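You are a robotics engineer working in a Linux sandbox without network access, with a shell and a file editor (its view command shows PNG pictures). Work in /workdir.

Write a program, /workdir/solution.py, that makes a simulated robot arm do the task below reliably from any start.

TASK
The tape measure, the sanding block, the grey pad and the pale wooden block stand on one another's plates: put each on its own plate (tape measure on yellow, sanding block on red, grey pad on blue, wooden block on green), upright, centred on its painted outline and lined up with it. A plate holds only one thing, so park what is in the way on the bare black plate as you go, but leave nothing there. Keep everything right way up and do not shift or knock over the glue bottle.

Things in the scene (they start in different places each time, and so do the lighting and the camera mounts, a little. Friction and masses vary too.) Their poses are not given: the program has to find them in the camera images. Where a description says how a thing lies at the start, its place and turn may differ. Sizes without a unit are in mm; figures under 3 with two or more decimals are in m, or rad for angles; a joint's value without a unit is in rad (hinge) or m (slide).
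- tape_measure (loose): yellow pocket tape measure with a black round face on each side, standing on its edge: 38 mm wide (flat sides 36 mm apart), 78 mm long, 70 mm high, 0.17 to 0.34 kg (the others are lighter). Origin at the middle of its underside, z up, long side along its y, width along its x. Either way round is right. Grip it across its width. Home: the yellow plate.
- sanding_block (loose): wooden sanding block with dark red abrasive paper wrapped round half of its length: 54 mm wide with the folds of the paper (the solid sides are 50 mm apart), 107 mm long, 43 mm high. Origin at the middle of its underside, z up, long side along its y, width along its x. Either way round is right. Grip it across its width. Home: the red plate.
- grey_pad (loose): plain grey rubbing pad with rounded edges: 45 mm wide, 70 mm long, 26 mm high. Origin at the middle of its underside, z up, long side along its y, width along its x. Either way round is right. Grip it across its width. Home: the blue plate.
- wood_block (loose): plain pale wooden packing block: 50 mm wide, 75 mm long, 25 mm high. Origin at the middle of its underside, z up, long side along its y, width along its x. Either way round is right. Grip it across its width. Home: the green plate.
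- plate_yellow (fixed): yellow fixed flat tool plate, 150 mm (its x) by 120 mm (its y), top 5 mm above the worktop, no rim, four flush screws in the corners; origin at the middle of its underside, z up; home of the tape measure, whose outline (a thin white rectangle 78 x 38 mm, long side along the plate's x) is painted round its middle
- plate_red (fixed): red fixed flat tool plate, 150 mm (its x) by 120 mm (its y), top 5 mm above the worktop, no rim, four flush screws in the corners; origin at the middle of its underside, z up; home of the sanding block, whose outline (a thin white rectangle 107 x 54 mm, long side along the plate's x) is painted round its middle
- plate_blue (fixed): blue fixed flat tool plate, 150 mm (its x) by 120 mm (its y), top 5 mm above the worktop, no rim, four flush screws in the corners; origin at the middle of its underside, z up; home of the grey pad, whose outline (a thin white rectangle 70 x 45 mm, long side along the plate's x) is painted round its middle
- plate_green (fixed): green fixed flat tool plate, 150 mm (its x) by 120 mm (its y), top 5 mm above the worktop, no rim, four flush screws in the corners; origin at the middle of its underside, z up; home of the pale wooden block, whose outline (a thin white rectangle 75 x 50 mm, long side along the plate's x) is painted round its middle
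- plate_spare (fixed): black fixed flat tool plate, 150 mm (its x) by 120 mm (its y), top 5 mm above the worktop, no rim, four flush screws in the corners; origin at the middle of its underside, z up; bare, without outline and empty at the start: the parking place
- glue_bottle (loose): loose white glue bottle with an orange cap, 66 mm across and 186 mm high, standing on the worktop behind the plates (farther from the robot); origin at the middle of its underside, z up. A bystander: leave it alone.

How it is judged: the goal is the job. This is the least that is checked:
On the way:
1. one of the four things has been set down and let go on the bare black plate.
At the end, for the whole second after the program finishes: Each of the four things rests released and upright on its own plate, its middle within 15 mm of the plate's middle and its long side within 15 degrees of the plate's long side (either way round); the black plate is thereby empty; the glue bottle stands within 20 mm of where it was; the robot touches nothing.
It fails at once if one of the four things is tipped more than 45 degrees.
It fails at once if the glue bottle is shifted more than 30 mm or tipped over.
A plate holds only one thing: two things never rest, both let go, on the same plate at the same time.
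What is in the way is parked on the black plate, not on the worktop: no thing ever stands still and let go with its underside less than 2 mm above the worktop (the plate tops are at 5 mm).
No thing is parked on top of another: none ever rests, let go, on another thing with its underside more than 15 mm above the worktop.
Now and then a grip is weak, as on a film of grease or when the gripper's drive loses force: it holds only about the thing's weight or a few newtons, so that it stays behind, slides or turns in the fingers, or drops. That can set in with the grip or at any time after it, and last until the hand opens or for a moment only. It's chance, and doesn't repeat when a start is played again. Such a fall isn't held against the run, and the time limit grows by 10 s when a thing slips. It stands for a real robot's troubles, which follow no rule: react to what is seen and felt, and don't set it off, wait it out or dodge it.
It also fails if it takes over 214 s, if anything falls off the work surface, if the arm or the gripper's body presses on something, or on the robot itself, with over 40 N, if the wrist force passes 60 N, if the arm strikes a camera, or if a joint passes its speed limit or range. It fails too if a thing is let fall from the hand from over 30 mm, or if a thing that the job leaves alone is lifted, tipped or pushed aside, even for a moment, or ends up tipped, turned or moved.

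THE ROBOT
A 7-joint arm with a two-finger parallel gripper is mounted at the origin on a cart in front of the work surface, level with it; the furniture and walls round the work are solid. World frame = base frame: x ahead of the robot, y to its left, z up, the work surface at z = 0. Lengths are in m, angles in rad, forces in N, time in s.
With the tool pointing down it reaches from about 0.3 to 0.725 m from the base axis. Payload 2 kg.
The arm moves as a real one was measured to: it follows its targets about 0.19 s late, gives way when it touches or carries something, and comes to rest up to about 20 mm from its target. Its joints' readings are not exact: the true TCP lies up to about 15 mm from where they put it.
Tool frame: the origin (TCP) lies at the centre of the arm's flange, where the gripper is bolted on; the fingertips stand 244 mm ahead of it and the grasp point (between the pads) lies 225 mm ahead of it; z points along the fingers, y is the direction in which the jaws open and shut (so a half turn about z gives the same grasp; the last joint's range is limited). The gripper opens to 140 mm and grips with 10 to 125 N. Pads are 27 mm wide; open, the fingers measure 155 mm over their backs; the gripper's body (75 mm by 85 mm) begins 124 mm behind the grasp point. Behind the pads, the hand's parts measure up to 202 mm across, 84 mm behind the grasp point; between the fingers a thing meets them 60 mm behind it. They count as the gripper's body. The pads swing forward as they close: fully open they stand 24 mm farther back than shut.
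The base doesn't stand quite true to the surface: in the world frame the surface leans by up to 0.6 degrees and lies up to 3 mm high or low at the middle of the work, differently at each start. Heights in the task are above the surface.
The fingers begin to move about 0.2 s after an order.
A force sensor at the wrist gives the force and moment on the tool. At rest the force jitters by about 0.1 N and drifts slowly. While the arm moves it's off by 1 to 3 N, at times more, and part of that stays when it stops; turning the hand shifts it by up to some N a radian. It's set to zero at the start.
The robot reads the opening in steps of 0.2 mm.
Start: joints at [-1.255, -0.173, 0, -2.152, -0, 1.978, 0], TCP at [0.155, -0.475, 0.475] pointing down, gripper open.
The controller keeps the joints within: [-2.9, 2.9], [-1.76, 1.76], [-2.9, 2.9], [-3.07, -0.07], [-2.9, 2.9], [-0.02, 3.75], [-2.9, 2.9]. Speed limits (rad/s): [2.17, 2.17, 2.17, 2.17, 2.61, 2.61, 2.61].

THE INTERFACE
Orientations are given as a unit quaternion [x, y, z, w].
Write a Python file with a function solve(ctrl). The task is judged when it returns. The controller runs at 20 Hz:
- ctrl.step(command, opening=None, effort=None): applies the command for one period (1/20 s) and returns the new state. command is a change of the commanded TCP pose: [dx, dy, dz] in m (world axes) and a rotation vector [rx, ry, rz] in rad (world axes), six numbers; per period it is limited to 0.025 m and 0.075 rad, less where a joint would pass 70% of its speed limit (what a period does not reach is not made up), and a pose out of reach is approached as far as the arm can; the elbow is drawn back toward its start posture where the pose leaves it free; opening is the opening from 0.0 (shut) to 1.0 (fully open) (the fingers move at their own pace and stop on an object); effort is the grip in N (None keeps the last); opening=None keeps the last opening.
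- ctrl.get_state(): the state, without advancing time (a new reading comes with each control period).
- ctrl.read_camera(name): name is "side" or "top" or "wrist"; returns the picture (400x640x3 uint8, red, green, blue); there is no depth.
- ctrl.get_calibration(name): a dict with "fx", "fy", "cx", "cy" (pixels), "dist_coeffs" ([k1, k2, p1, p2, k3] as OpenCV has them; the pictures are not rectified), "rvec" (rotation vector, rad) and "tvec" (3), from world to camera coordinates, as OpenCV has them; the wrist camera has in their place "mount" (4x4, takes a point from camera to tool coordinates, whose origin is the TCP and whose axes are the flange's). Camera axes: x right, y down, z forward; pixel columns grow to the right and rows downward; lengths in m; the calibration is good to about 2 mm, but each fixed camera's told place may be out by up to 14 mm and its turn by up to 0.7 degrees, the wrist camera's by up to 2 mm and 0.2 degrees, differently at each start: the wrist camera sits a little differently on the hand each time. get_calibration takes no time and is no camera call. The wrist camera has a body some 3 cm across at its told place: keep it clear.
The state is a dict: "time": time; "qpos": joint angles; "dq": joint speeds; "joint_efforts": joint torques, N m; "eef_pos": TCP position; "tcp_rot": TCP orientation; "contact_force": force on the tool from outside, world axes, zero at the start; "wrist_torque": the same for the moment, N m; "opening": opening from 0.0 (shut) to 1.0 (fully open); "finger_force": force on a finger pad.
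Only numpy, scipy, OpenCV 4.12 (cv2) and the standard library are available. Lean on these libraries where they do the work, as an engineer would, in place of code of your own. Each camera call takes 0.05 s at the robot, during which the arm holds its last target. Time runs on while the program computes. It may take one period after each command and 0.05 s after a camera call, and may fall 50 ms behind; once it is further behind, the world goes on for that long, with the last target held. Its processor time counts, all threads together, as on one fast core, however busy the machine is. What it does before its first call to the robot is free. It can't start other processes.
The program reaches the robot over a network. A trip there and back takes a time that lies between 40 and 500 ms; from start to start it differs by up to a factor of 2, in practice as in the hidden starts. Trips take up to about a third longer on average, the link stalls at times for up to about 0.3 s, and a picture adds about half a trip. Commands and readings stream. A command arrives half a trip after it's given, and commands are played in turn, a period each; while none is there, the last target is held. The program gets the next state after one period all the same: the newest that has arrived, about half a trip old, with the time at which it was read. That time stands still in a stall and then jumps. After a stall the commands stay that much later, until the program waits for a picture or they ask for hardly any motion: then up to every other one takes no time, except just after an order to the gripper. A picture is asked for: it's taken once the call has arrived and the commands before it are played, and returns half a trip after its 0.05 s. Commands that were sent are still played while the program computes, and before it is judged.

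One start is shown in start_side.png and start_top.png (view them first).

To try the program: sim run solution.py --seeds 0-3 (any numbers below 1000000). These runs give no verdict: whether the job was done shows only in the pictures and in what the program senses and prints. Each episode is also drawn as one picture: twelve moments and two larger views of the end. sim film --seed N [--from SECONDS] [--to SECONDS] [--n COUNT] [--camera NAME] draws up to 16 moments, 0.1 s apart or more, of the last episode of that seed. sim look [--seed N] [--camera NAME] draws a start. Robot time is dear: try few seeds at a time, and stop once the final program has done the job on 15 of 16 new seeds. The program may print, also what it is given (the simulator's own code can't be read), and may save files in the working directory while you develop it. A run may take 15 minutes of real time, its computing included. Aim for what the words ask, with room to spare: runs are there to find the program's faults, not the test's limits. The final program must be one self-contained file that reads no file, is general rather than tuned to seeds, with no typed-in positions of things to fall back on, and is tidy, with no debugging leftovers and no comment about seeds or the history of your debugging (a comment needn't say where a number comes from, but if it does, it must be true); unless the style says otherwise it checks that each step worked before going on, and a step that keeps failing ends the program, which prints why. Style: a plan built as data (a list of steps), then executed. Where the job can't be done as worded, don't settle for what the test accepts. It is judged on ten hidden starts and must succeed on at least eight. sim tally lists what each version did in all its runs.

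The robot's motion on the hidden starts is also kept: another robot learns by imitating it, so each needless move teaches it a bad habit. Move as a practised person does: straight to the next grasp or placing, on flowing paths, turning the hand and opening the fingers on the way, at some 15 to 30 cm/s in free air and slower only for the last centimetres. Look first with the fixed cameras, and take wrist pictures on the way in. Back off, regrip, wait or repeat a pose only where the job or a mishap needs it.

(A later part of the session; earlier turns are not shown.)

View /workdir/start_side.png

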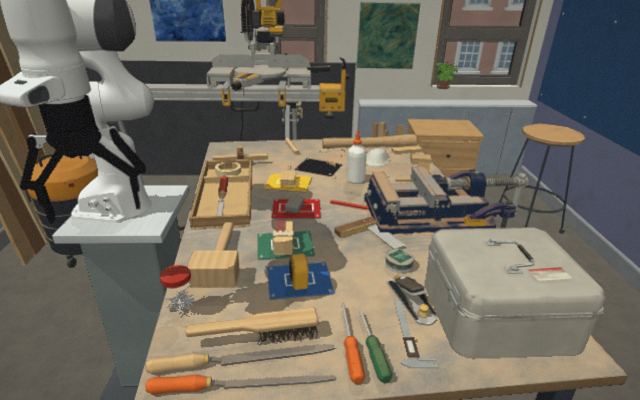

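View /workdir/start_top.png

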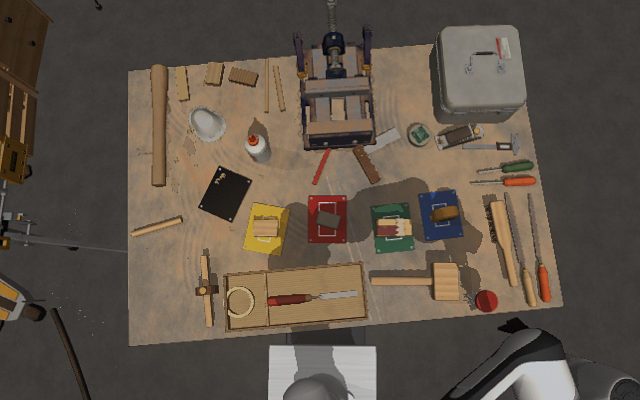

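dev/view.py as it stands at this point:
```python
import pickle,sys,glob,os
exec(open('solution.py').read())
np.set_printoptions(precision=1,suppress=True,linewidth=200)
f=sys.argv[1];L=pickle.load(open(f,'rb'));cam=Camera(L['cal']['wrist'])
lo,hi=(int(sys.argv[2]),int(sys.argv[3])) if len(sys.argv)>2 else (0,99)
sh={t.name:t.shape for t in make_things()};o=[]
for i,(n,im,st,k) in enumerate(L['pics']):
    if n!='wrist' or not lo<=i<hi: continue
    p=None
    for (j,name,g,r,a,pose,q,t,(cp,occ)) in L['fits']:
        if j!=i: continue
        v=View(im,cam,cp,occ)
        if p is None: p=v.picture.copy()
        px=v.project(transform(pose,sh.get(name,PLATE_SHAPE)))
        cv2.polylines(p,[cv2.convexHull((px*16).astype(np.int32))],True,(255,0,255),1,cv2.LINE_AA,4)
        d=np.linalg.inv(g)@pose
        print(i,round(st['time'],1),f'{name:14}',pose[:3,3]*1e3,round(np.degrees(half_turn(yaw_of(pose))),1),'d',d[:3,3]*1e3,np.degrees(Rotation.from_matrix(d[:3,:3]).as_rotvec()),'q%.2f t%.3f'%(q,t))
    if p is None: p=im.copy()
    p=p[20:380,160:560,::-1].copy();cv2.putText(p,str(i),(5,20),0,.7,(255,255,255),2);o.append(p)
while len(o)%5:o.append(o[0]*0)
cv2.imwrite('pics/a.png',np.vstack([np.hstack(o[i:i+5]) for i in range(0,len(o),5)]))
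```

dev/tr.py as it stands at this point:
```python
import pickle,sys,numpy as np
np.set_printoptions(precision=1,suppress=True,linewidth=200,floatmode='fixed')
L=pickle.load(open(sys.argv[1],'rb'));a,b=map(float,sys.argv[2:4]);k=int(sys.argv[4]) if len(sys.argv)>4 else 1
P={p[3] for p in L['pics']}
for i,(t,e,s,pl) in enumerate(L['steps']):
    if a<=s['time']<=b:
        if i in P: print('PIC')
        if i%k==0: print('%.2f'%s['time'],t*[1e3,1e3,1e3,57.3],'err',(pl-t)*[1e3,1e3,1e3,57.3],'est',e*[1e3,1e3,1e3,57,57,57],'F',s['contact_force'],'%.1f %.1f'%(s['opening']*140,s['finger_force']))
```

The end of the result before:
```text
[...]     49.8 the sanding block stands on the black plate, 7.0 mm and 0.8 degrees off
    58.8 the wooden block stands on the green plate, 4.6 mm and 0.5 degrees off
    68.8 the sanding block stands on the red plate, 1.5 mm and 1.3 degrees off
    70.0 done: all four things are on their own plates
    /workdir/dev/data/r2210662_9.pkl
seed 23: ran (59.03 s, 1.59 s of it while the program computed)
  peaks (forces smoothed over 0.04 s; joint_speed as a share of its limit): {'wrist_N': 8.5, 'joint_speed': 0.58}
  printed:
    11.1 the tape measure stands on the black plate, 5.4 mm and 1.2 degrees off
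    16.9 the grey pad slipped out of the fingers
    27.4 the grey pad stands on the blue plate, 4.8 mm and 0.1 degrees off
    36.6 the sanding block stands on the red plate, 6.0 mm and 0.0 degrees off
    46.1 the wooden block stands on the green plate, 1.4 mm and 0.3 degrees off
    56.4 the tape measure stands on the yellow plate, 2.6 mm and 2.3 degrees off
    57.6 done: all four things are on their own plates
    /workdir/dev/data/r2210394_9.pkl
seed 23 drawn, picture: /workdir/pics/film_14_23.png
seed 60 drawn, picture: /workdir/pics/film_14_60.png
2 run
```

```bash
cd /workdir; python3 dev/view.py dev/data/r2208988_9.pkl | cut -c1-120 | awk '!s[$1 $3]++'; cp pics/a.png pics/b.png; python3 dev/view.py dev/data/r2209564_9.pkl >/dev/null; python3 dev/tr.py dev/data/r2210662_9.pkl 15 17.5 2;  python3 dev/tr.py dev/data/r2210394_9.pkl 15 17.3 2; python3 dev/tr.py dev/data/r2209564_9.pkl 86.5 90.5 2
```

View /workdir/pics/b.png

View /workdir/pics/a.png

```text
1 3.1 yellow         [ 514.5 -363.3   13.3] 7.0 d [ 0.1 -8.1  8.3] [ 0.   0.  -0.9] q1.00 t0.055
1 3.1 wooden block   [ 511.8 -368.    13.3] -0.7 d [-1.1  1.6  0. ] [ 0.   0.  -0.9] q0.97 t0.004
2 8.8 tape measure   [536.6 -12.1  13.3] -8.6 d [5.8 5.8 0. ] [0.  0.  0.4] q1.00 t0.030
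2 8.8 sanding block  [ 490.7 -197.5   13.3] -2.1 d [3.4 6.2 0. ] [ 0.   0.  -1.5] q0.85 t0.027
2 8.8 wooden block   [514.3 -99.2  10.8] 48.7 d [-5.5 35.1  0. ] [ 0.   0.  11.8] q0.94 t0.435
3 11.4 wooden block   [515.  -98.   10.8] 48.9 d [1.4 0.4 0. ] [0. 0. 0.] q1.00 t0.008
4 15.6 wooden block   [554.3 161.4  50.1] 84.6 d [-0.6  0.7 -0. ] [ 0. -0.  0.] q1.00 t0.006
4 15.6 black          [575.8 173.4  10. ] -3.5 d [11.   8.7 -3.4] [ 0.   0.  -0.3] q1.00 t0.020
5 18.1 black          [573.5 175.5   9.5] -3.5 d [-2.4  1.9 -0.5] [0.  0.  0.1] q1.00 t0.019
5 18.1 wooden block   [579.1 173.2   9.5] 86.8 d [-1.4 -3.5  0. ] [0.  0.  0.3] q1.00 t0.012
6 20.5 green          [537.4  -8.8   9.3] -3.2 d [-0.7 -1.8 -0.1] [ 0.   0.  -0.6] q1.00 t0.015
6 20.5 tape measure   [537.3  -5.1   9.3] -8.2 d [-7.4 -2.5  0. ] [0.  0.  0.4] q0.97 t0.008
7 26.5 sanding block  [ 491.1 -197.8    9.3] -2.4 d [-7.7 -9.   0. ] [ 0.   0.  -0.3] q0.91 t0.028
7 26.5 tape measure   [559.6 -89.6   6.8] 6.3 d [19.7 -5.2  0. ] [ 0.   0.  26.9] q0.60 t0.454
8 29.0 tape measure   [565.1 -94.2   6.8] 6.1 d [ 4.9 -5.   0. ] [  0.    0.  179.6] q0.54 t0.008
9 32.3 sanding block  [ 487.8 -196.1    9.3] -3.1 d [-3.3  1.6  0. ] [ 0.   0.  -0.7] q0.90 t0.024
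9 32.3 tape measure   [567.5 -98.7   6.8] 7.1 d [-1.9  4.7  0. ] [0. 0. 1.] q0.51 t0.363
10 34.3 tape measure   [569.7 -93.7   6.8] 9.3 d [ 2.8 -1.7  0. ] [0.  0.  0.7] q0.49 t0.008
11 37.6 tape measure   [571.6 -97.4   6.8] 12.9 d [ 1.3 -3.9  0. ] [0.  0.  3.5] q0.58 t0.399
12 39.6 tape measure   [574.5 -95.7   6.8] 12.3 d [3.4 1.3 0. ] [ 0.   0.  -0.9] q0.47 t0.008
13 43.1 tape measure   [577.  -99.3   6.8] 12.7 d [ 1.7 -4.   0. ] [0.  0.  0.4] q0.50 t0.419
14 45.3 tape measure   [ 580.4 -101.1    6.8] 13.3 d [ 3.  -2.6  0. ] [0.  0.  0.2] q0.54 t0.008
15.03 [620.9 343.6  52.3 -80.1] err [-5.4 -6.1 36.3  0.2] est [-1.9 -2.7 -3.2  0.5 -0.2  1.3] F [ 0.3 -0.0  1.3] 77.1 0.0
15.13 [620.9 343.6  45.4 -80.1] err [-3.7 -5.4 35.3  0.1] est [-2.0 -3.0 -3.2  0.5 -0.3  1.3] F [0.1 0.1 1.6] 77.1 0.0
15.24 [620.9 343.6  43.2 -80.1] err [-5.5 -6.3 24.4  0.2] est [-2.5 -3.6 -3.1  0.4 -0.3  1.3] F [0.1 0.5 0.5] 77.1 0.0
15.34 [620.9 343.6  43.1 -80.1] err [-6.5 -6.5 12.1  0.1] est [-3.7 -4.8 -3.1  0.3 -0.2  1.4] F [ 0.3  0.5 -0.6] 77.1 0.0
15.44 [620.9 343.6  43.1 -80.1] err [-6.7 -6.3  2.8  0.1] est [-5.0 -6.0 -3.1  0.2 -0.2  1.4] F [ 0.2  0.3 -0.7] 77.1 0.0
15.53 [620.9 343.6  43.1 -80.1] err [-6.2 -5.8 -1.3 -0.0] est [-6.1 -6.9 -3.1  0.1 -0.1  1.4] F [ 0.1  0.2 -0.6] 77.1 0.0
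15.64 [620.9 343.6  43.1 -80.1] err [-4.6 -4.4 -1.5 -0.1] est [-6.7 -7.6 -3.2  0.0 -0.0  1.3] F [-0.2  0.3 -0.4] 77.1 0.0
15.73 [620.9 343.6  43.1 -80.1] err [-2.9 -3.0  0.1 -0.2] est [-7.1 -8.0 -3.4 -0.1  0.0  1.3] F [-0.6  0.2 -0.3] 77.1 0.0
15.84 [620.9 343.6  43.1 -80.1] err [-1.3 -1.6  1.8 -0.3] est [-7.1 -8.0 -3.4 -0.1  0.0  1.3] F [ 0.1  0.1 -0.2] 77.1 0.0
15.94 [620.9 343.6  43.1 -80.1] err [-0.7 -0.8  2.5 -0.4] est [-7.1 -8.0 -3.4 -0.1  0.0  1.3] F [ 0.2  0.4 -0.1] 77.1 0.0
16.02 [620.9 343.6  43.1 -80.1] err [-0.5 -0.5  2.7 -0.4] est [-7.1 -8.0 -3.4 -0.1  0.0  1.3] F [ 0.1 -0.0 -0.0] 77.1 0.0
16.14 [620.9 343.6  43.1 -80.1] err [-0.5 -0.5  2.5 -0.5] est [-7.1 -8.0 -3.4 -0.1  0.0  1.3] F [ 0.2 -0.1 -0.1] 58.8 0.0
16.24 [620.9 343.6  43.1 -80.1] err [ 0.5  0.2  3.5 -0.6] est [-7.1 -8.0 -3.4 -0.1  0.0  1.3] F [-0.0  0.3  0.4] 41.7 39.4
16.34 [620.9 343.6  44.0 -80.1] err [ 0.9  0.5  2.8 -0.6] est [-6.9 -7.8 -2.4 -0.1  0.1  1.2] F [ 0.1  0.2 -0.6] 41.7 39.4
16.44 [620.9 343.6  49.1 -80.1] err [ 0.7  0.4 -3.0 -0.7] est [-6.7 -7.8 -1.8 -0.2  0.1  1.1] F [-0.5 -0.0  0.4] 41.7 39.7
16.54 [620.7 342.5  60.6 -80.0] err [  0.8   1.6 -14.6  -0.9] est [-6.6 -7.7 -1.4 -0.3  0.1  1.0] F [-0.4  0.3  0.2] 44.0 7.6
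16.64 [619.6 335.7  77.1 -79.2] err [  2.1   8.4 -31.0  -1.7] est [-6.5 -7.7 -1.1 -0.3  0.2  0.9] F [-0.4 -0.1 -0.7] 44.0 7.2
16.73 [616.9 320.4  94.7 -77.3] err [  5.6  24.2 -47.7  -3.7] est [-6.4 -7.6 -1.0 -0.4  0.2  0.8] F [-0.7 -0.2 -1.0] 44.0 6.7
16.83 [613.0 297.5 109.1 -74.4] err [ 12.8  47.8 -57.6  -6.6] est [-5.8 -7.3 -1.0 -0.4  0.2  0.6] F [-0.2  0.3 -2.0] 44.0 4.1
16.94 [608.5 271.5 117.3 -71.2] err [ 21.7  71.3 -53.4  -9.0] est [-4.8 -6.8 -1.1 -0.5  0.2  0.5] F [ 0.2  1.7 -1.5] 26.9 0.0
17.04 [604.4 247.9 120.7 -68.3] err [ 29.6  85.7 -39.0 -10.0] est [-4.5 -6.6 -1.1 -0.5  0.1  0.4] F [0.3 2.2 0.3] 0.2 0.0
17.14 [602.2 234.8 122.5 -66.7] err [ 33.4  79.7 -23.4  -9.0] est [-4.5 -6.5 -1.1 -0.5  0.0  0.4] F [0.3 1.8 1.0] 0.0 0.0
17.24 [601.7 232.2 122.9 -66.3] err [ 32.0  54.9 -11.2  -6.4] est [-4.4 -6.5 -1.1 -0.5 -0.1  0.4] F [0.2 0.2 0.9] 0.0 0.0
17.34 [602.3 233.2 123.7 -66.3] err [26.4 25.9 -5.2 -4.0] est [-4.4 -6.5 -1.1 -0.6 -0.2  0.4] F [ 0.5 -1.0  0.7] 0.0 0.0
17.43 [605.7 239.2 128.5 -66.3] err [17.5  1.8 -7.4 -2.7] est [-4.4 -6.5 -1.2 -0.6 -0.2  0.4] F [-0.1 -1.7  1.3] 0.0 0.0
15.00 [509.9 184.5  39.0  82.4] err [-6.1 -2.4  3.5 -0.0] est [-4.3 -1.2 -5.0 -0.6  0.9 -0.8] F [-3.7 -0.2  0.0] 77.1 0.0
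15.10 [509.9 184.5  39.0  82.4] err [-5.8 -2.1  3.7 -0.0] est [-5.2 -1.6 -4.4 -0.6  0.9 -0.8] F [-3.6 -0.2 -0.1] 77.1 0.0
15.20 [509.9 184.5  39.0  82.4] err [-5.3 -1.9  4.0  0.0] est [-6.0 -1.8 -3.8 -0.6  0.9 -0.8] F [-3.7 -0.0 -0.1] 77.1 0.0
15.29 [509.9 184.5  39.0  82.4] err [-4.8 -1.7  4.4  0.0] est [-6.8 -2.1 -3.1 -0.6  0.9 -0.8] F [-3.7  0.3 -0.0] 77.1 0.0
15.40 [509.9 184.5  39.0  82.4] err [-4.1 -1.4  4.4  0.0] est [-7.4 -2.3 -2.4 -0.6  0.8 -0.8] F [-4.1  0.2  0.4] 77.1 0.0
15.50 [509.9 184.5  39.0  82.4] err [-3.5 -1.2  4.1  0.0] est [-7.4 -2.3 -2.4 -0.6  0.8 -0.8] F [-4.0  0.4  0.3] 77.1 0.0
15.60 [509.9 184.5  39.0  82.4] err [-2.8 -1.0  3.4  0.0] est [-7.4 -2.3 -2.4 -0.6  0.8 -0.8] F [-4.2  0.3  0.2] 77.1 0.0
15.70 [509.9 184.5  39.0  82.4] err [-2.4 -0.9  2.7  0.0] est [-7.4 -2.3 -2.4 -0.6  0.8 -0.8] F [-4.5  0.3 -0.1] 77.1 0.0
15.80 [509.9 184.5  39.0  82.4] err [-2.1 -0.9  2.2  0.0] est [-7.4 -2.3 -2.4 -0.6  0.8 -0.8] F [-4.5  0.1 -0.2] 58.8 0.0
15.89 [509.9 184.5  39.0  82.4] err [-1.0 -0.5  2.8  0.1] est [-7.4 -2.3 -2.4 -0.6  0.8 -0.8] F [-3.6 -0.2  1.6] 42.0 39.5
16.00 [509.9 184.5  39.9  82.4] err [-0.3 -0.3  1.9  0.1] est [-7.6 -2.4 -1.6 -0.5  0.8 -0.8] F [-4.3  0.0 -0.8] 42.0 39.4
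16.10 [509.9 184.5  45.1  82.4] err [-0.4 -0.4 -3.6  0.1] est [-7.6 -2.5 -1.1 -0.5  0.8 -0.8] F [-3.8  0.2 -0.0] 42.0 39.6
16.20 [509.9 183.3  56.5  82.2] err [ -0.5   0.7 -15.3   0.3] est [-7.7 -2.5 -0.8 -0.5  0.8 -0.8] F [-3.8  0.3  0.5] 43.5 13.3
16.30 [509.8 176.5  73.0  81.0] err [ -0.3   7.6 -31.7   1.4] est [-7.8 -2.6 -0.6 -0.5  0.8 -0.7] F [-4.0  0.0 -0.8] 43.8 12.6
16.40 [509.6 161.0  90.7  78.5] err [  1.8  23.6 -48.0   4.0] est [-7.7 -2.6 -0.5 -0.5  0.8 -0.7] F [-4.8 -0.2 -1.1] 43.8 11.8
16.50 [509.4 137.9 105.0  74.6] err [  6.2  46.3 -57.5   7.6] est [-7.0 -2.5 -0.6 -0.5  0.7 -0.7] F [-4.1  0.9 -1.8] 43.8 8.5
16.60 [509.2 111.7 113.3  70.3] err [  9.7  67.4 -54.6  11.2] est [-5.9 -2.4 -0.6 -0.4  0.7 -0.7] F [-4.9  2.1 -1.2] 35.6 0.1
16.70 [509.0  87.8 116.6  66.3] err [ 12.8  78.7 -40.3  13.4] est [-5.7 -2.3 -0.6 -0.4  0.6 -0.7] F [-4.1  1.9 -1.0] 0.9 0.0
16.80 [508.8  74.6 118.4  64.1] err [ 16.3  70.7 -24.2  12.5] est [-5.6 -2.3 -0.7 -0.4  0.5 -0.7] F [-2.8  1.8  1.2] 0.0 0.0
16.90 [508.8  71.9 118.8  63.7] err [ 18.9  46.1 -11.2   9.1] est [-5.6 -2.3 -0.7 -0.4  0.5 -0.7] F [-4.1  0.9  1.5] 0.0 0.0
17.00 [509.0  73.0 119.6  63.7] err [18.8 18.6 -5.3  5.6] est [-5.6 -2.3 -0.7 -0.4  0.4 -0.7] F [-3.7 -0.4  0.7] 0.0 0.0
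17.09 [510.2  79.4 124.5  63.7] err [16.2 -4.0 -8.4  3.5] est [-5.6 -2.3 -0.7 -0.4  0.3 -0.6] F [-4.0 -1.5  0.9] 0.0 0.0
17.20 [512.7  93.7 135.4  63.7] err [ 11.6 -24.3 -20.0   2.5] est [-5.5 -2.3 -1.1 -0.4  0.2 -0.6] F [-3.9 -0.9 -0.1] 0.0 0.0
17.30 [516.6 115.1 151.7  63.7] err [  6.4 -43.9 -36.7   2.1] est [-4.7 -2.4 -1.8 -0.3  0.2 -0.4] F [-3.6  0.2 -0.4] 0.0 0.0
86.51 [523.5 257.8 110.0   3.2] err [-17.4 -72.4 -18.0   8.4] est [ 1.6  2.4 -2.4  0.8  0.2  0.9] F [-1.6 -0.7 -2.6] 35.1 39.3
86.61 [531.3 282.7 110.0   0.1] err [-22.9 -83.1  -8.7   9.4] est [ 1.6  2.4 -2.4  0.7  0.2  0.8] F [-1.5 -1.4 -3.2] 35.1 39.3
86.70 [539.0 307.5 110.0  -2.9] err [-28.8 -89.0  -2.9  10.1] est [ 1.6  2.4 -2.5  0.7  0.1  0.8] F [-2.1 -0.1 -2.3] 35.1 39.3
86.81 [545.9 329.2 110.0  -5.6] err [-32.2 -83.5   0.5   9.7] est [ 1.6  2.4 -2.7  0.7  0.1  0.8] F [-2.1 -0.7 -2.5] 35.1 39.3
86.91 [550.4 343.7 108.0  -7.4] err [-31.9 -71.6   3.0   8.6] est [ 1.6  2.4 -2.4  0.7 -0.0  0.8] F [-2.5  0.5 -2.3] 35.1 39.3
87.01 [552.4 350.1 102.1  -8.2] err [-27.7 -52.5   7.8   6.5] est [ 1.6  2.4 -2.2  0.7 -0.1  0.8] F [-1.5  0.8 -2.6] 35.1 39.3
87.11 [552.8 351.2 100.0  -8.3] err [-21.4 -30.7   8.2   4.0] est [ 1.6  2.4 -2.4  0.8 -0.1  0.8] F [-1.2  1.4 -3.1] 35.1 39.3
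87.17 [552.8 351.2 100.0  -8.3] err [-17.8 -19.5   6.5   2.9] est [ 1.6  2.4 -3.2  0.8 -0.1  0.8] F [-0.5  1.7 -3.0] 35.1 39.3
87.31 [552.8 351.2 100.0  -8.3] err [-11.9  -2.4  -1.2   1.2] est [ 1.6  2.4 -3.9  0.8 -0.1  0.8] F [-0.9  1.8 -3.4] 35.1 39.3
87.39 [552.8 351.2 100.0  -8.3] err [-10.0   0.7  -5.9   0.8] est [ 1.5  2.4 -4.4  0.9 -0.1  0.8] F [-0.9  1.2 -3.6] 35.1 39.3
PIC
87.83 [554.1 350.2  99.2  -8.5] err [-5.6 -0.8 -5.3  0.4] est [ -2.6   0.6 -10.3   1.1   0.1   1.0] F [-0.4  0.1 -3.2] 35.1 39.3
87.92 [556.7 348.1  94.9  -8.8] err [-8.2  1.6 -0.7  0.7] est [ -2.6   0.6 -10.3   1.1   0.1   1.0] F [-0.7  0.2 -2.9] 35.1 39.3
88.03 [557.0 347.9  86.7  -8.8] err [-8.4  2.1  8.8  0.7] est [ -2.7   0.7 -10.3   1.1   0.1   1.0] F [-1.2  0.1 -3.7] 35.1 39.3
88.13 [557.0 347.9  77.3  -8.8] err [-6.2  2.0 20.9  0.5] est [-2.6  0.9 -9.7  1.1  0.1  1.0] F [-1.2  0.5 -2.8] 35.1 39.3
88.23 [557.0 347.9  70.9  -8.8] err [-3.7  0.7 27.6  0.2] est [ -3.2   0.6 -10.1   1.1   0.1   1.0] F [-0.6  0.3 -1.9] 35.1 39.3
88.33 [557.0 347.9  68.6  -8.8] err [-3.9 -2.1 24.9  0.1] est [ -3.7   0.5 -10.0   1.1   0.1   1.0] F [-0.5 -0.0 -2.1] 35.1 39.3
88.43 [557.0 347.9  67.9  -8.8] err [-5.7 -4.5 17.2 -0.0] est [-4.6 -0.2 -9.9  1.1  0.1  1.0] F [-1.0 -0.3 -3.1] 35.1 39.4
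88.53 [557.0 347.9  66.7  -8.8] err [-6.6 -5.3  9.9 -0.0] est [-5.7 -1.2 -9.9  1.0  0.2  1.0] F [-0.8  0.2 -3.4] 35.1 39.4
88.63 [557.0 347.9  65.5  -8.8] err [-6.9 -5.3  5.2 -0.0] est [-6.8 -2.2 -9.9  1.0  0.3  1.0] F [-0.8  0.6 -3.9] 35.1 39.4
88.72 [557.0 347.9  64.3  -8.8] err [-6.5 -5.0  4.2 -0.0] est [-7.8 -2.9 -9.8  0.9  0.3  1.0] F [-0.2 -0.0 -3.8] 35.1 39.4
88.82 [557.0 347.9  63.1  -8.8] err [-5.4 -4.2  4.9  0.0] est [-8.6 -3.4 -9.9  0.8  0.4  1.0] F [-0.7  0.6 -3.4] 35.1 39.4
88.92 [557.0 347.9  61.9  -8.8] err [-3.9 -3.2  6.3  0.0] est [-9.1 -3.8 -9.6  0.8  0.5  1.0] F [-1.2  0.1 -3.1] 35.1 39.4
89.03 [557.0 347.9  60.7  -8.8] err [-2.6 -2.4  7.3  0.1] est [-9.3 -4.1 -9.1  0.7  0.5  1.0] F [-0.6  0.4 -2.8] 35.1 39.4
89.13 [557.0 347.9  58.6  -8.8] err [-1.6 -2.0  8.4  0.1] est [-9.5 -4.4 -8.5  0.6  0.6  1.0] F [-1.2  0.3 -2.9] 35.1 39.4
89.22 [557.0 347.9  55.6  -8.8] err [-1.0 -1.8 10.1  0.1] est [-9.5 -4.4 -8.5  0.6  0.6  1.0] F [-0.6  0.3 -2.5] 35.1 39.4
89.33 [557.0 347.9  52.6  -8.8] err [-0.3 -1.6 11.0  0.1] est [-9.5 -4.4 -8.5  0.6  0.6  1.0] F [-1.0  0.6 -2.7] 35.1 39.4
89.43 [557.0 347.9  50.3  -8.8] err [ 0.3 -1.3 11.1  0.1] est [-9.5 -4.4 -8.5  0.6  0.6  1.0] F [-1.1  0.3 -3.1] 35.1 39.4
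89.53 [557.0 347.9  48.7  -8.8] err [ 0.7 -1.2 10.0  0.1] est [-9.5 -4.4 -8.5  0.6  0.6  1.0] F [-0.7  0.5 -2.5] 35.1 39.4
89.63 [557.0 347.9  47.1  -8.8] err [ 1.8 -0.6 11.3  0.1] est [-9.5 -4.4 -8.5  0.6  0.6  1.0] F [-2.1 -0.2  1.4] 35.1 39.8
89.73 [557.0 347.9  56.4  -8.8] err [ 1.8 -0.6  2.0  0.1] est [-9.5 -4.4 -8.5  0.6  0.6  1.0] F [-1.2 -0.2  1.6] 35.1 39.9
89.83 [557.0 347.9  56.4  -8.8] err [ 1.8 -0.6  2.0  0.1] est [-9.5 -4.4 -8.5  0.6  0.6  1.0] F [-1.2 -0.1  2.2] 35.1 39.9
89.93 [557.0 347.9  56.4  -8.8] err [ 1.9 -0.5  2.0  0.1] est [-9.5 -4.4 -8.5  0.6  0.6  1.0] F [-2.0 -0.4  1.5] 35.1 40.0
90.03 [557.0 347.9  56.4  -8.8] err [ 2.1 -0.5  2.2  0.1] est [-9.5 -4.4 -8.5  0.6  0.6  1.0] F [-1.0  0.1 -2.1] 35.1 39.4
PIC
90.44 [557.0 347.9  56.6  -8.8] err [5.3 0.4 4.7 0.1] est [-8.7 -4.3 -7.8  0.6  0.6  1.1] F [-0.8  0.4 -0.2] 67.9 0.0
90.50 [557.0 347.9  59.0  -8.8] err [5.2 0.4 2.3 0.1] est [-7.5 -4.2 -6.6  0.6  0.6  1.1] F [-0.7  0.3 -0.0] 67.9 0.0
```

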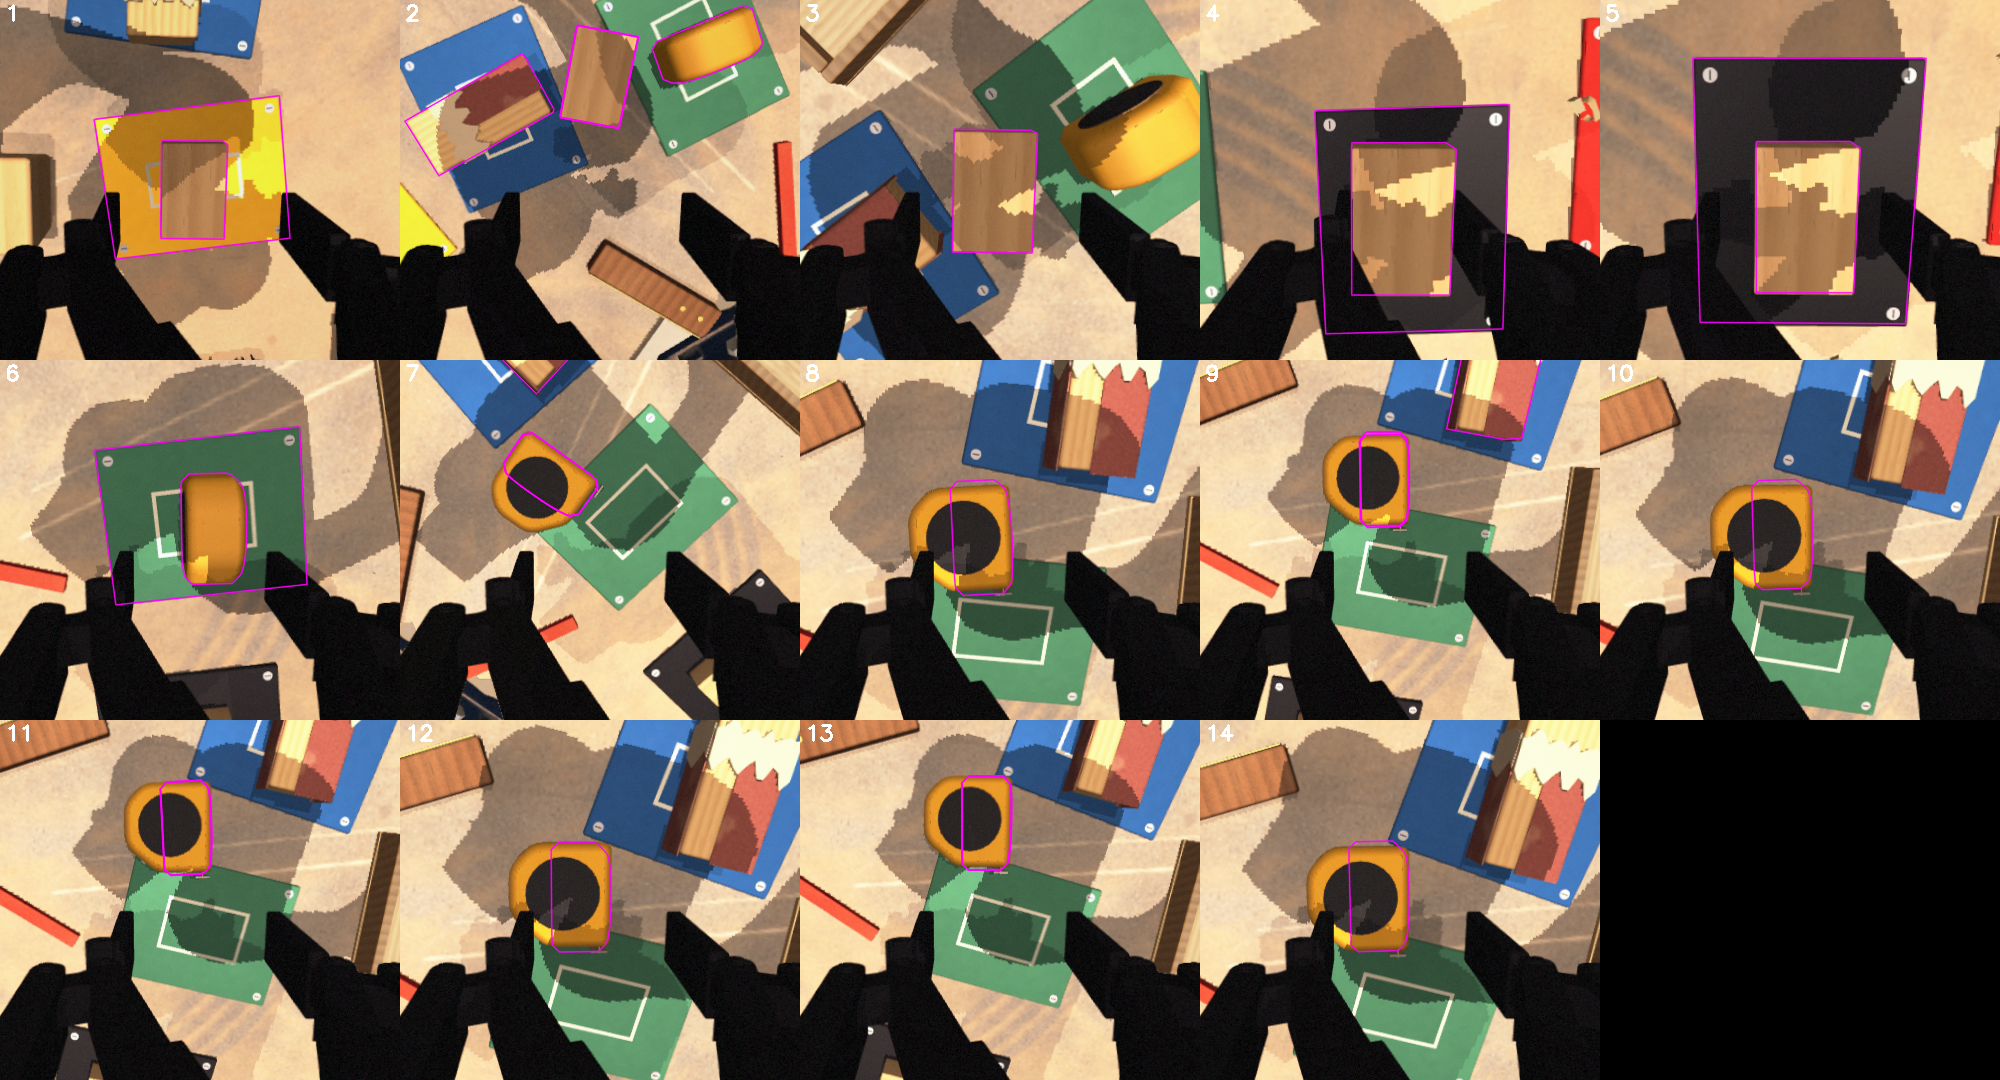

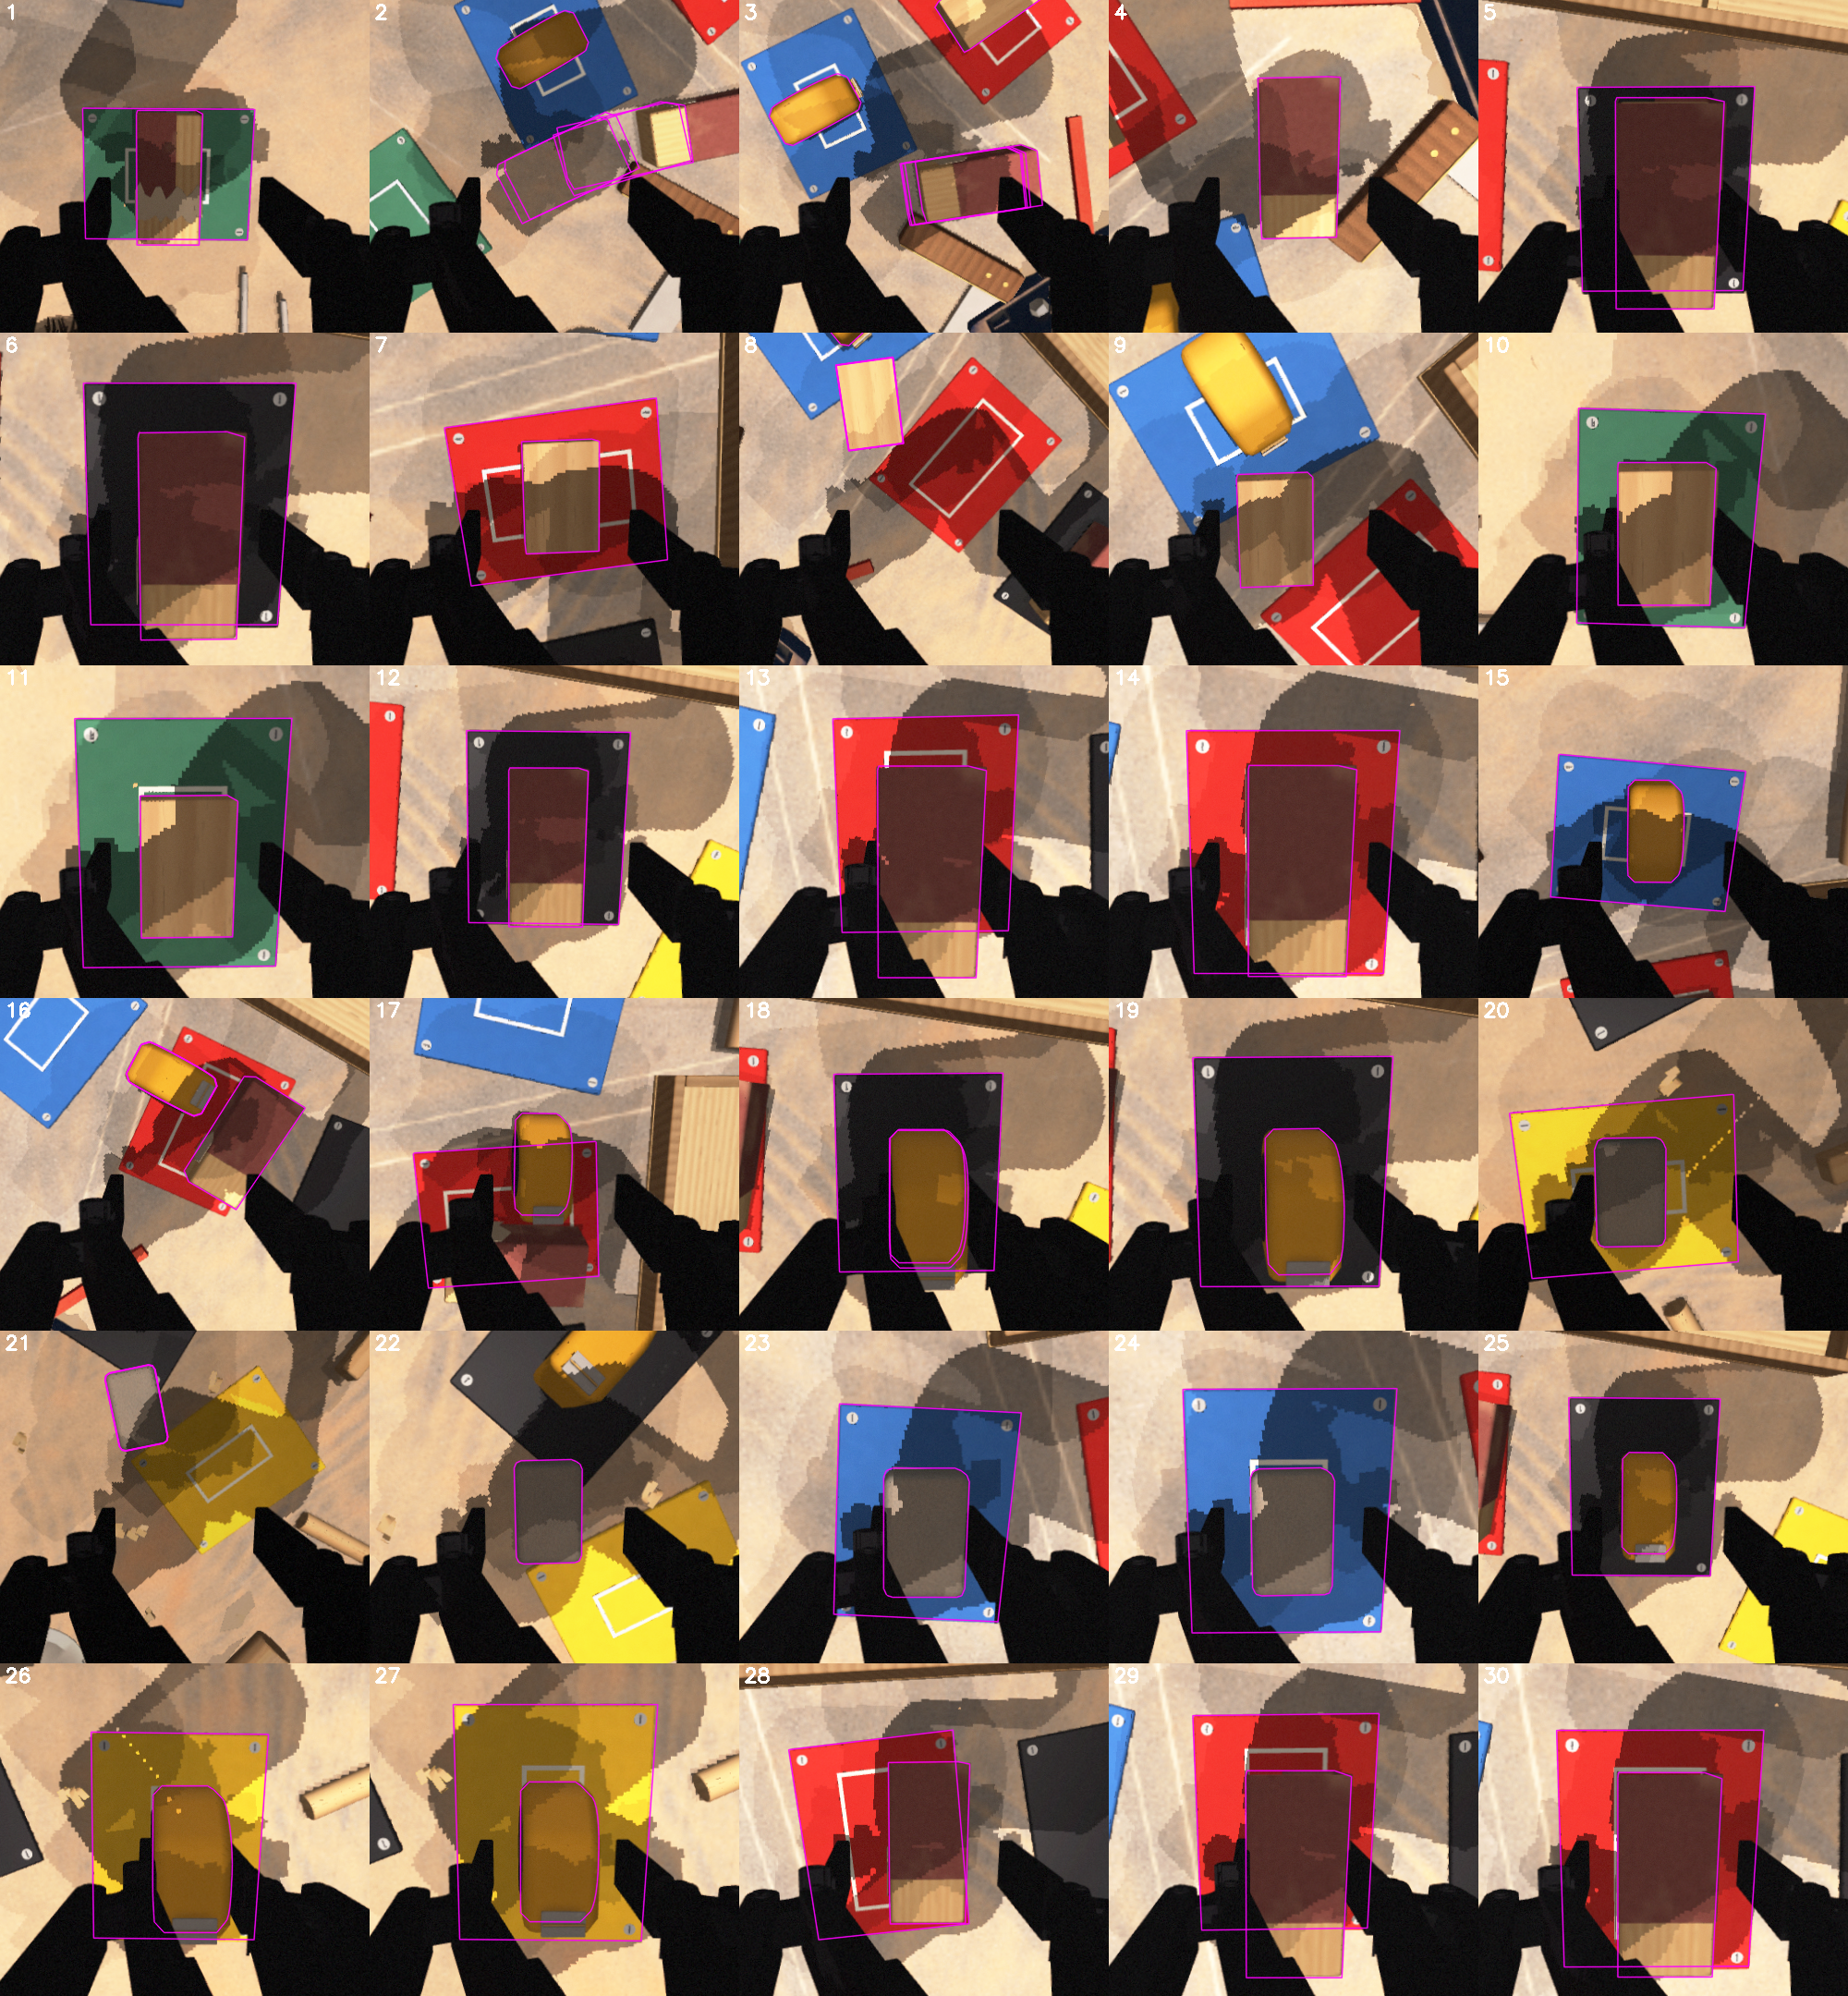

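```bash
cd /workdir; cat > dev/dec.py <<'E'
import pickle,sys,glob
exec(open('solution.py').read())
np.set_printoptions(precision=1,suppress=True,linewidth=200,floatmode='fixed')
T=[t.name for t in make_things()];A=[]
for f in sys.argv[1:]:
    L=pickle.load(open(f,'rb'));S=L['steps'];P=L['pics']
    for i in range(2,len(P)-1):
        if P[i][2]['finger_force']<20: continue
        a=[x for x in L['fits'] if x[0]==i];b=[x for x in L['fits'] if x[0]==i+1]
        pa=[x for x in a if x[1] not in T];pb=[x for x in b if x[1] not in T];tb=[x for x in b if x[1] in T];ta=[x for x in a if x[1] in T]
        if not(pa and pb and tb):continue
        k=P[i+1][3]-1
        while S[k][2]['finger_force']<20:k-=1
        tool=lambda s:frame(s['eef_pos'],Rotation.from_quat(s['tcp_rot']))
        pred=tool(S[k][2])@np.linalg.inv(tool(P[i][2]))@ta[0][5]
        off=(tb[0][5]-pb[0][5])[:2,3]*1e3;r=np.r_[off,(S[k][3]-S[k][0])[:2]*1e3,(pred-pa[0][5])[:3,3]*1e3,(pb[0][5]-pa[0][5])[:3,3]*1e3,(tb[0][5]-pred)[:2,3]*1e3];A.append(r)
        print(f[-10:-6],f'{tb[0][1]:14}{pb[0][1]:7}','off',r[:2],'track',r[2:4],'pred',r[4:7],'plate moved',r[7:10],'thing-pred',r[10:],'desc %.1fs'%(S[k][2]['time']-P[i][2]['time']))
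print(np.mean(A,0),np.std(A,0),sep='\n')
E
python3 dev/dec.py dev/old/r2200[57]* dev/data/r2210* dev/data/r2209353*
```

```text
0516 tape measure  black   off [-2.3 -0.1] track [-2.6  0.5] pred [-2.4  0.2  4.5] plate moved [1.1 2.2 1.3] thing-pred [1.2 1.9] desc 2.2s
0516 grey pad      blue    off [-0.5 -1.8] track [ 0.4 -1.1] pred [ 0.4 -1.1  2.3] plate moved [-1.4  1.4 -0.8] thing-pred [-2.3  0.7] desc 1.7s
0516 sanding block red     off [3.2 0.7] track [3.3 0.7] pred [ 3.1  0.8 -0.5] plate moved [-0.4  0.8 -0.3] thing-pred [-0.4  0.7] desc 2.5s
0516 wooden block  green   off [-1.9 -0.5] track [-2.6 -0.4] pred [-2.5 -0.3  4.2] plate moved [-0.3  0.8  2.2] thing-pred [0.3 0.5] desc 1.9s
0516 tape measure  yellow  off [ 4.7 -1.3] track [1.9 0.1] pred [ 1.7 -0.6 -2.6] plate moved [-4.3  2.5 -0.5] thing-pred [-1.3  1.8] desc 2.2s
0578 tape measure  black   off [ 4.9 -3.1] track [ 3.1 -0.9] pred [ 3.7 -1.3  3.3] plate moved [-0.8  4.3  1.1] thing-pred [0.5 2.5] desc 2.3s
0578 grey pad      blue    off [4.0 2.4] track [0.5 0.7] pred [0.3 1.2 0.2] plate moved [-2.7 -0.7 -1.9] thing-pred [1.0 0.6] desc 2.3s
0578 tape measure  yellow  off [-2.2  1.1] track [-2.0  0.7] pred [-2.2  0.6 -1.4] plate moved [ 0.8  0.2 -0.9] thing-pred [0.7 0.6] desc 2.5s
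0578 sanding block black   off [ 6.0 -0.9] track [2.6 0.4] pred [2.8 0.4 1.7] plate moved [-2.5  1.0 -0.1] thing-pred [ 0.8 -0.2] desc 2.0s
0578 wooden block  green   off [2.5 1.3] track [ 0.8 -0.3] pred [ 1.0 -0.2  2.6] plate moved [-1.0 -0.4  1.2] thing-pred [0.5 1.1] desc 1.8s
0578 sanding block red     off [ 3.0 -0.5] track [1.4 0.6] pred [1.3 0.4 2.0] plate moved [-2.0  2.2 -1.0] thing-pred [-0.3  1.3] desc 2.3s
0589 wooden block  black   off [-0.7 -4.9] track [-2.2 -1.0] pred [-2.1 -1.3  2.3] plate moved [-0.5  3.7 -0.6] thing-pred [0.9 0.1] desc 2.3s
0589 tape measure  yellow  off [ 1.7 -1.2] track [ 1.6 -2.1] pred [ 1.2 -1.9 -0.7] plate moved [-0.3  0.7 -0.6] thing-pred [0.3 1.4] desc 2.1s
0589 wooden block  green   off [ 2.9 -0.7] track [ 2.6 -0.9] pred [ 2.4 -0.9  3.1] plate moved [0.1 0.2 0.9] thing-pred [0.6 0.4] desc 2.0s
0589 grey pad      black   off [-2.4 -1.8] track [-2.1  0.2] pred [-2.1  0.2 -2.1] plate moved [ 0.2  1.1 -0.3] thing-pred [-0.1 -0.9] desc 2.3s
0589 sanding block red     off [-0.2 -0.3] track [-0.8  0.7] pred [-0.5  0.7  3.8] plate moved [-0.1  1.0  1.1] thing-pred [ 0.1 -0.0] desc 2.0s
0589 grey pad      blue    off [ 2.6 -4.2] track [ 0.0 -2.0] pred [-0.3 -2.6  0.4] plate moved [-1.8  1.2 -1.9] thing-pred [ 1.1 -0.4] desc 2.0s
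0731 grey pad      black   off [-0.0 -0.8] track [ 0.3 -0.6] pred [ 0.9 -0.9  3.6] plate moved [ 0.1  1.1 -0.2] thing-pred [-0.8  1.2] desc 2.2s
0731 sanding block red     off [-1.9  1.1] track [-2.6  1.0] pred [-2.8  1.2  1.9] plate moved [0.5 0.6 0.7] thing-pred [1.4 0.6] desc 2.2s
0731 grey pad      blue    off [ 1.6 -2.6] track [ 0.5 -0.1] pred [ 0.5 -0.2  1.8] plate moved [-0.6  2.6  0.4] thing-pred [0.4 0.2] desc 1.7s
0731 tape measure  black   off [-2.2  4.1] track [-1.7  2.0] pred [-4.8  2.0 -1.2] plate moved [-2.1 -1.2 -1.6] thing-pred [0.4 0.9] desc 3.4s
0731 wooden block  green   off [ 1.5 -0.2] track [-0.1  0.1] pred [0.3 0.3 3.6] plate moved [-0.6  1.2  0.6] thing-pred [0.7 0.8] desc 2.0s
0731 tape measure  yellow  off [ 0.5 -2.2] track [3.1 1.2] pred [ 3.4  0.8 -1.1] plate moved [-3.0  2.2  0.2] thing-pred [-5.9 -0.8] desc 2.1s
0394 tape measure  black   off [5.3 0.8] track [1.4 1.2] pred [1.1 0.8 3.7] plate moved [-3.7  3.5  0.8] thing-pred [0.6 3.6] desc 2.2s
0394 grey pad      blue    off [4.7 1.1] track [1.7 0.3] pred [ 1.6  0.7 -1.9] plate moved [-3.4 -1.3 -0.6] thing-pred [-0.4 -0.8] desc 1.8s
0394 sanding block red     off [ 5.7 -1.9] track [2.5 0.7] pred [2.6 0.5 1.0] plate moved [-2.5  2.3 -0.2] thing-pred [ 0.6 -0.2] desc 1.6s
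0394 wooden block  green   off [ 1.4 -0.5] track [ 0.8 -0.3] pred [ 1.1 -0.3  3.6] plate moved [0.1 0.8 2.4] thing-pred [0.3 0.7] desc 2.2s
0394 tape measure  yellow  off [1.2 2.3] track [0.3 0.4] pred [ 0.4  0.6 -0.5] plate moved [-1.1  0.0  0.7] thing-pred [-0.3  1.7] desc 1.7s
0662 tape measure  black   off [4.1 1.1] track [ 1.8 -0.8] pred [ 1.5 -0.6  2.8] plate moved [0.2 0.8 0.0] thing-pred [2.8 2.5] desc 2.1s
0662 grey pad      blue    off [ 1.8 -0.4] track [1.1 0.1] pred [1.2 0.3 1.4] plate moved [-1.4 -0.6  0.1] thing-pred [-0.7 -1.3] desc 1.7s
0662 tape measure  yellow  off [ 3.6 -2.1] track [0.5 0.5] pred [ 0.3 -0.0 -2.5] plate moved [-3.6  4.4 -0.9] thing-pred [-0.3  2.3] desc 2.2s
0662 sanding block black   off [6.9 1.3] track [ 3.1 -2.1] pred [ 3.3 -1.9 13.3] plate moved [-3.9 -2.4  0.1] thing-pred [-0.2  0.8] desc 2.0s
0662 wooden block  green   off [ 3.7 -2.8] track [2.8 0.2] pred [ 2.7 -0.1  1.6] plate moved [-1.1  2.3  0.2] thing-pred [-0.1 -0.3] desc 2.2s
0662 sanding block red     off [-0.5 -1.4] track [-1.2 -0.7] pred [-1.0  2.1 -0.5] plate moved [-0.8  2.5  0.6] thing-pred [-0.3 -1.0] desc 2.1s
9353 tape measure  black   off [-0.6  0.3] track [ 0.7 -2.8] pred [ 0.1 -3.1  1.4] plate moved [-0.8  1.4 -0.3] thing-pred [-1.6  4.7] desc 2.3s
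9353 wooden block  green   off [ 5.0 -1.5] track [ 3.3 -1.3] pred [ 3.6 -1.4  2.8] plate moved [-0.9  0.4  0.4] thing-pred [0.4 0.2] desc 1.7s
9353 sanding block red     off [3.1 0.4] track [3.0 0.4] pred [3.5 1.7 0.6] plate moved [-0.5  1.7  0.2] thing-pred [-0.9  0.4] desc 2.1s
9353 grey pad      blue    off [-0.9 -0.0] track [ 0.9 -0.2] pred [ 1.1 -0.2  1.9] plate moved [-0.7  0.2  0.4] thing-pred [-2.7  0.3] desc 1.5s
9353 tape measure  yellow  off [ 7.7 -0.7] track [4.0 0.4] pred [ 4.7 -0.0 -1.9] plate moved [-4.2  2.7 -1.1] thing-pred [-1.2  2.0] desc 2.0s
[ 2.0 -0.5  0.8 -0.1  0.8 -0.1  1.5 -1.3  1.2  0.0 -0.1  0.8]
[2.8 1.8 1.9 1.0 2.1 1.1 2.8 1.4 1.5 1.0 1.4 1.2]
```

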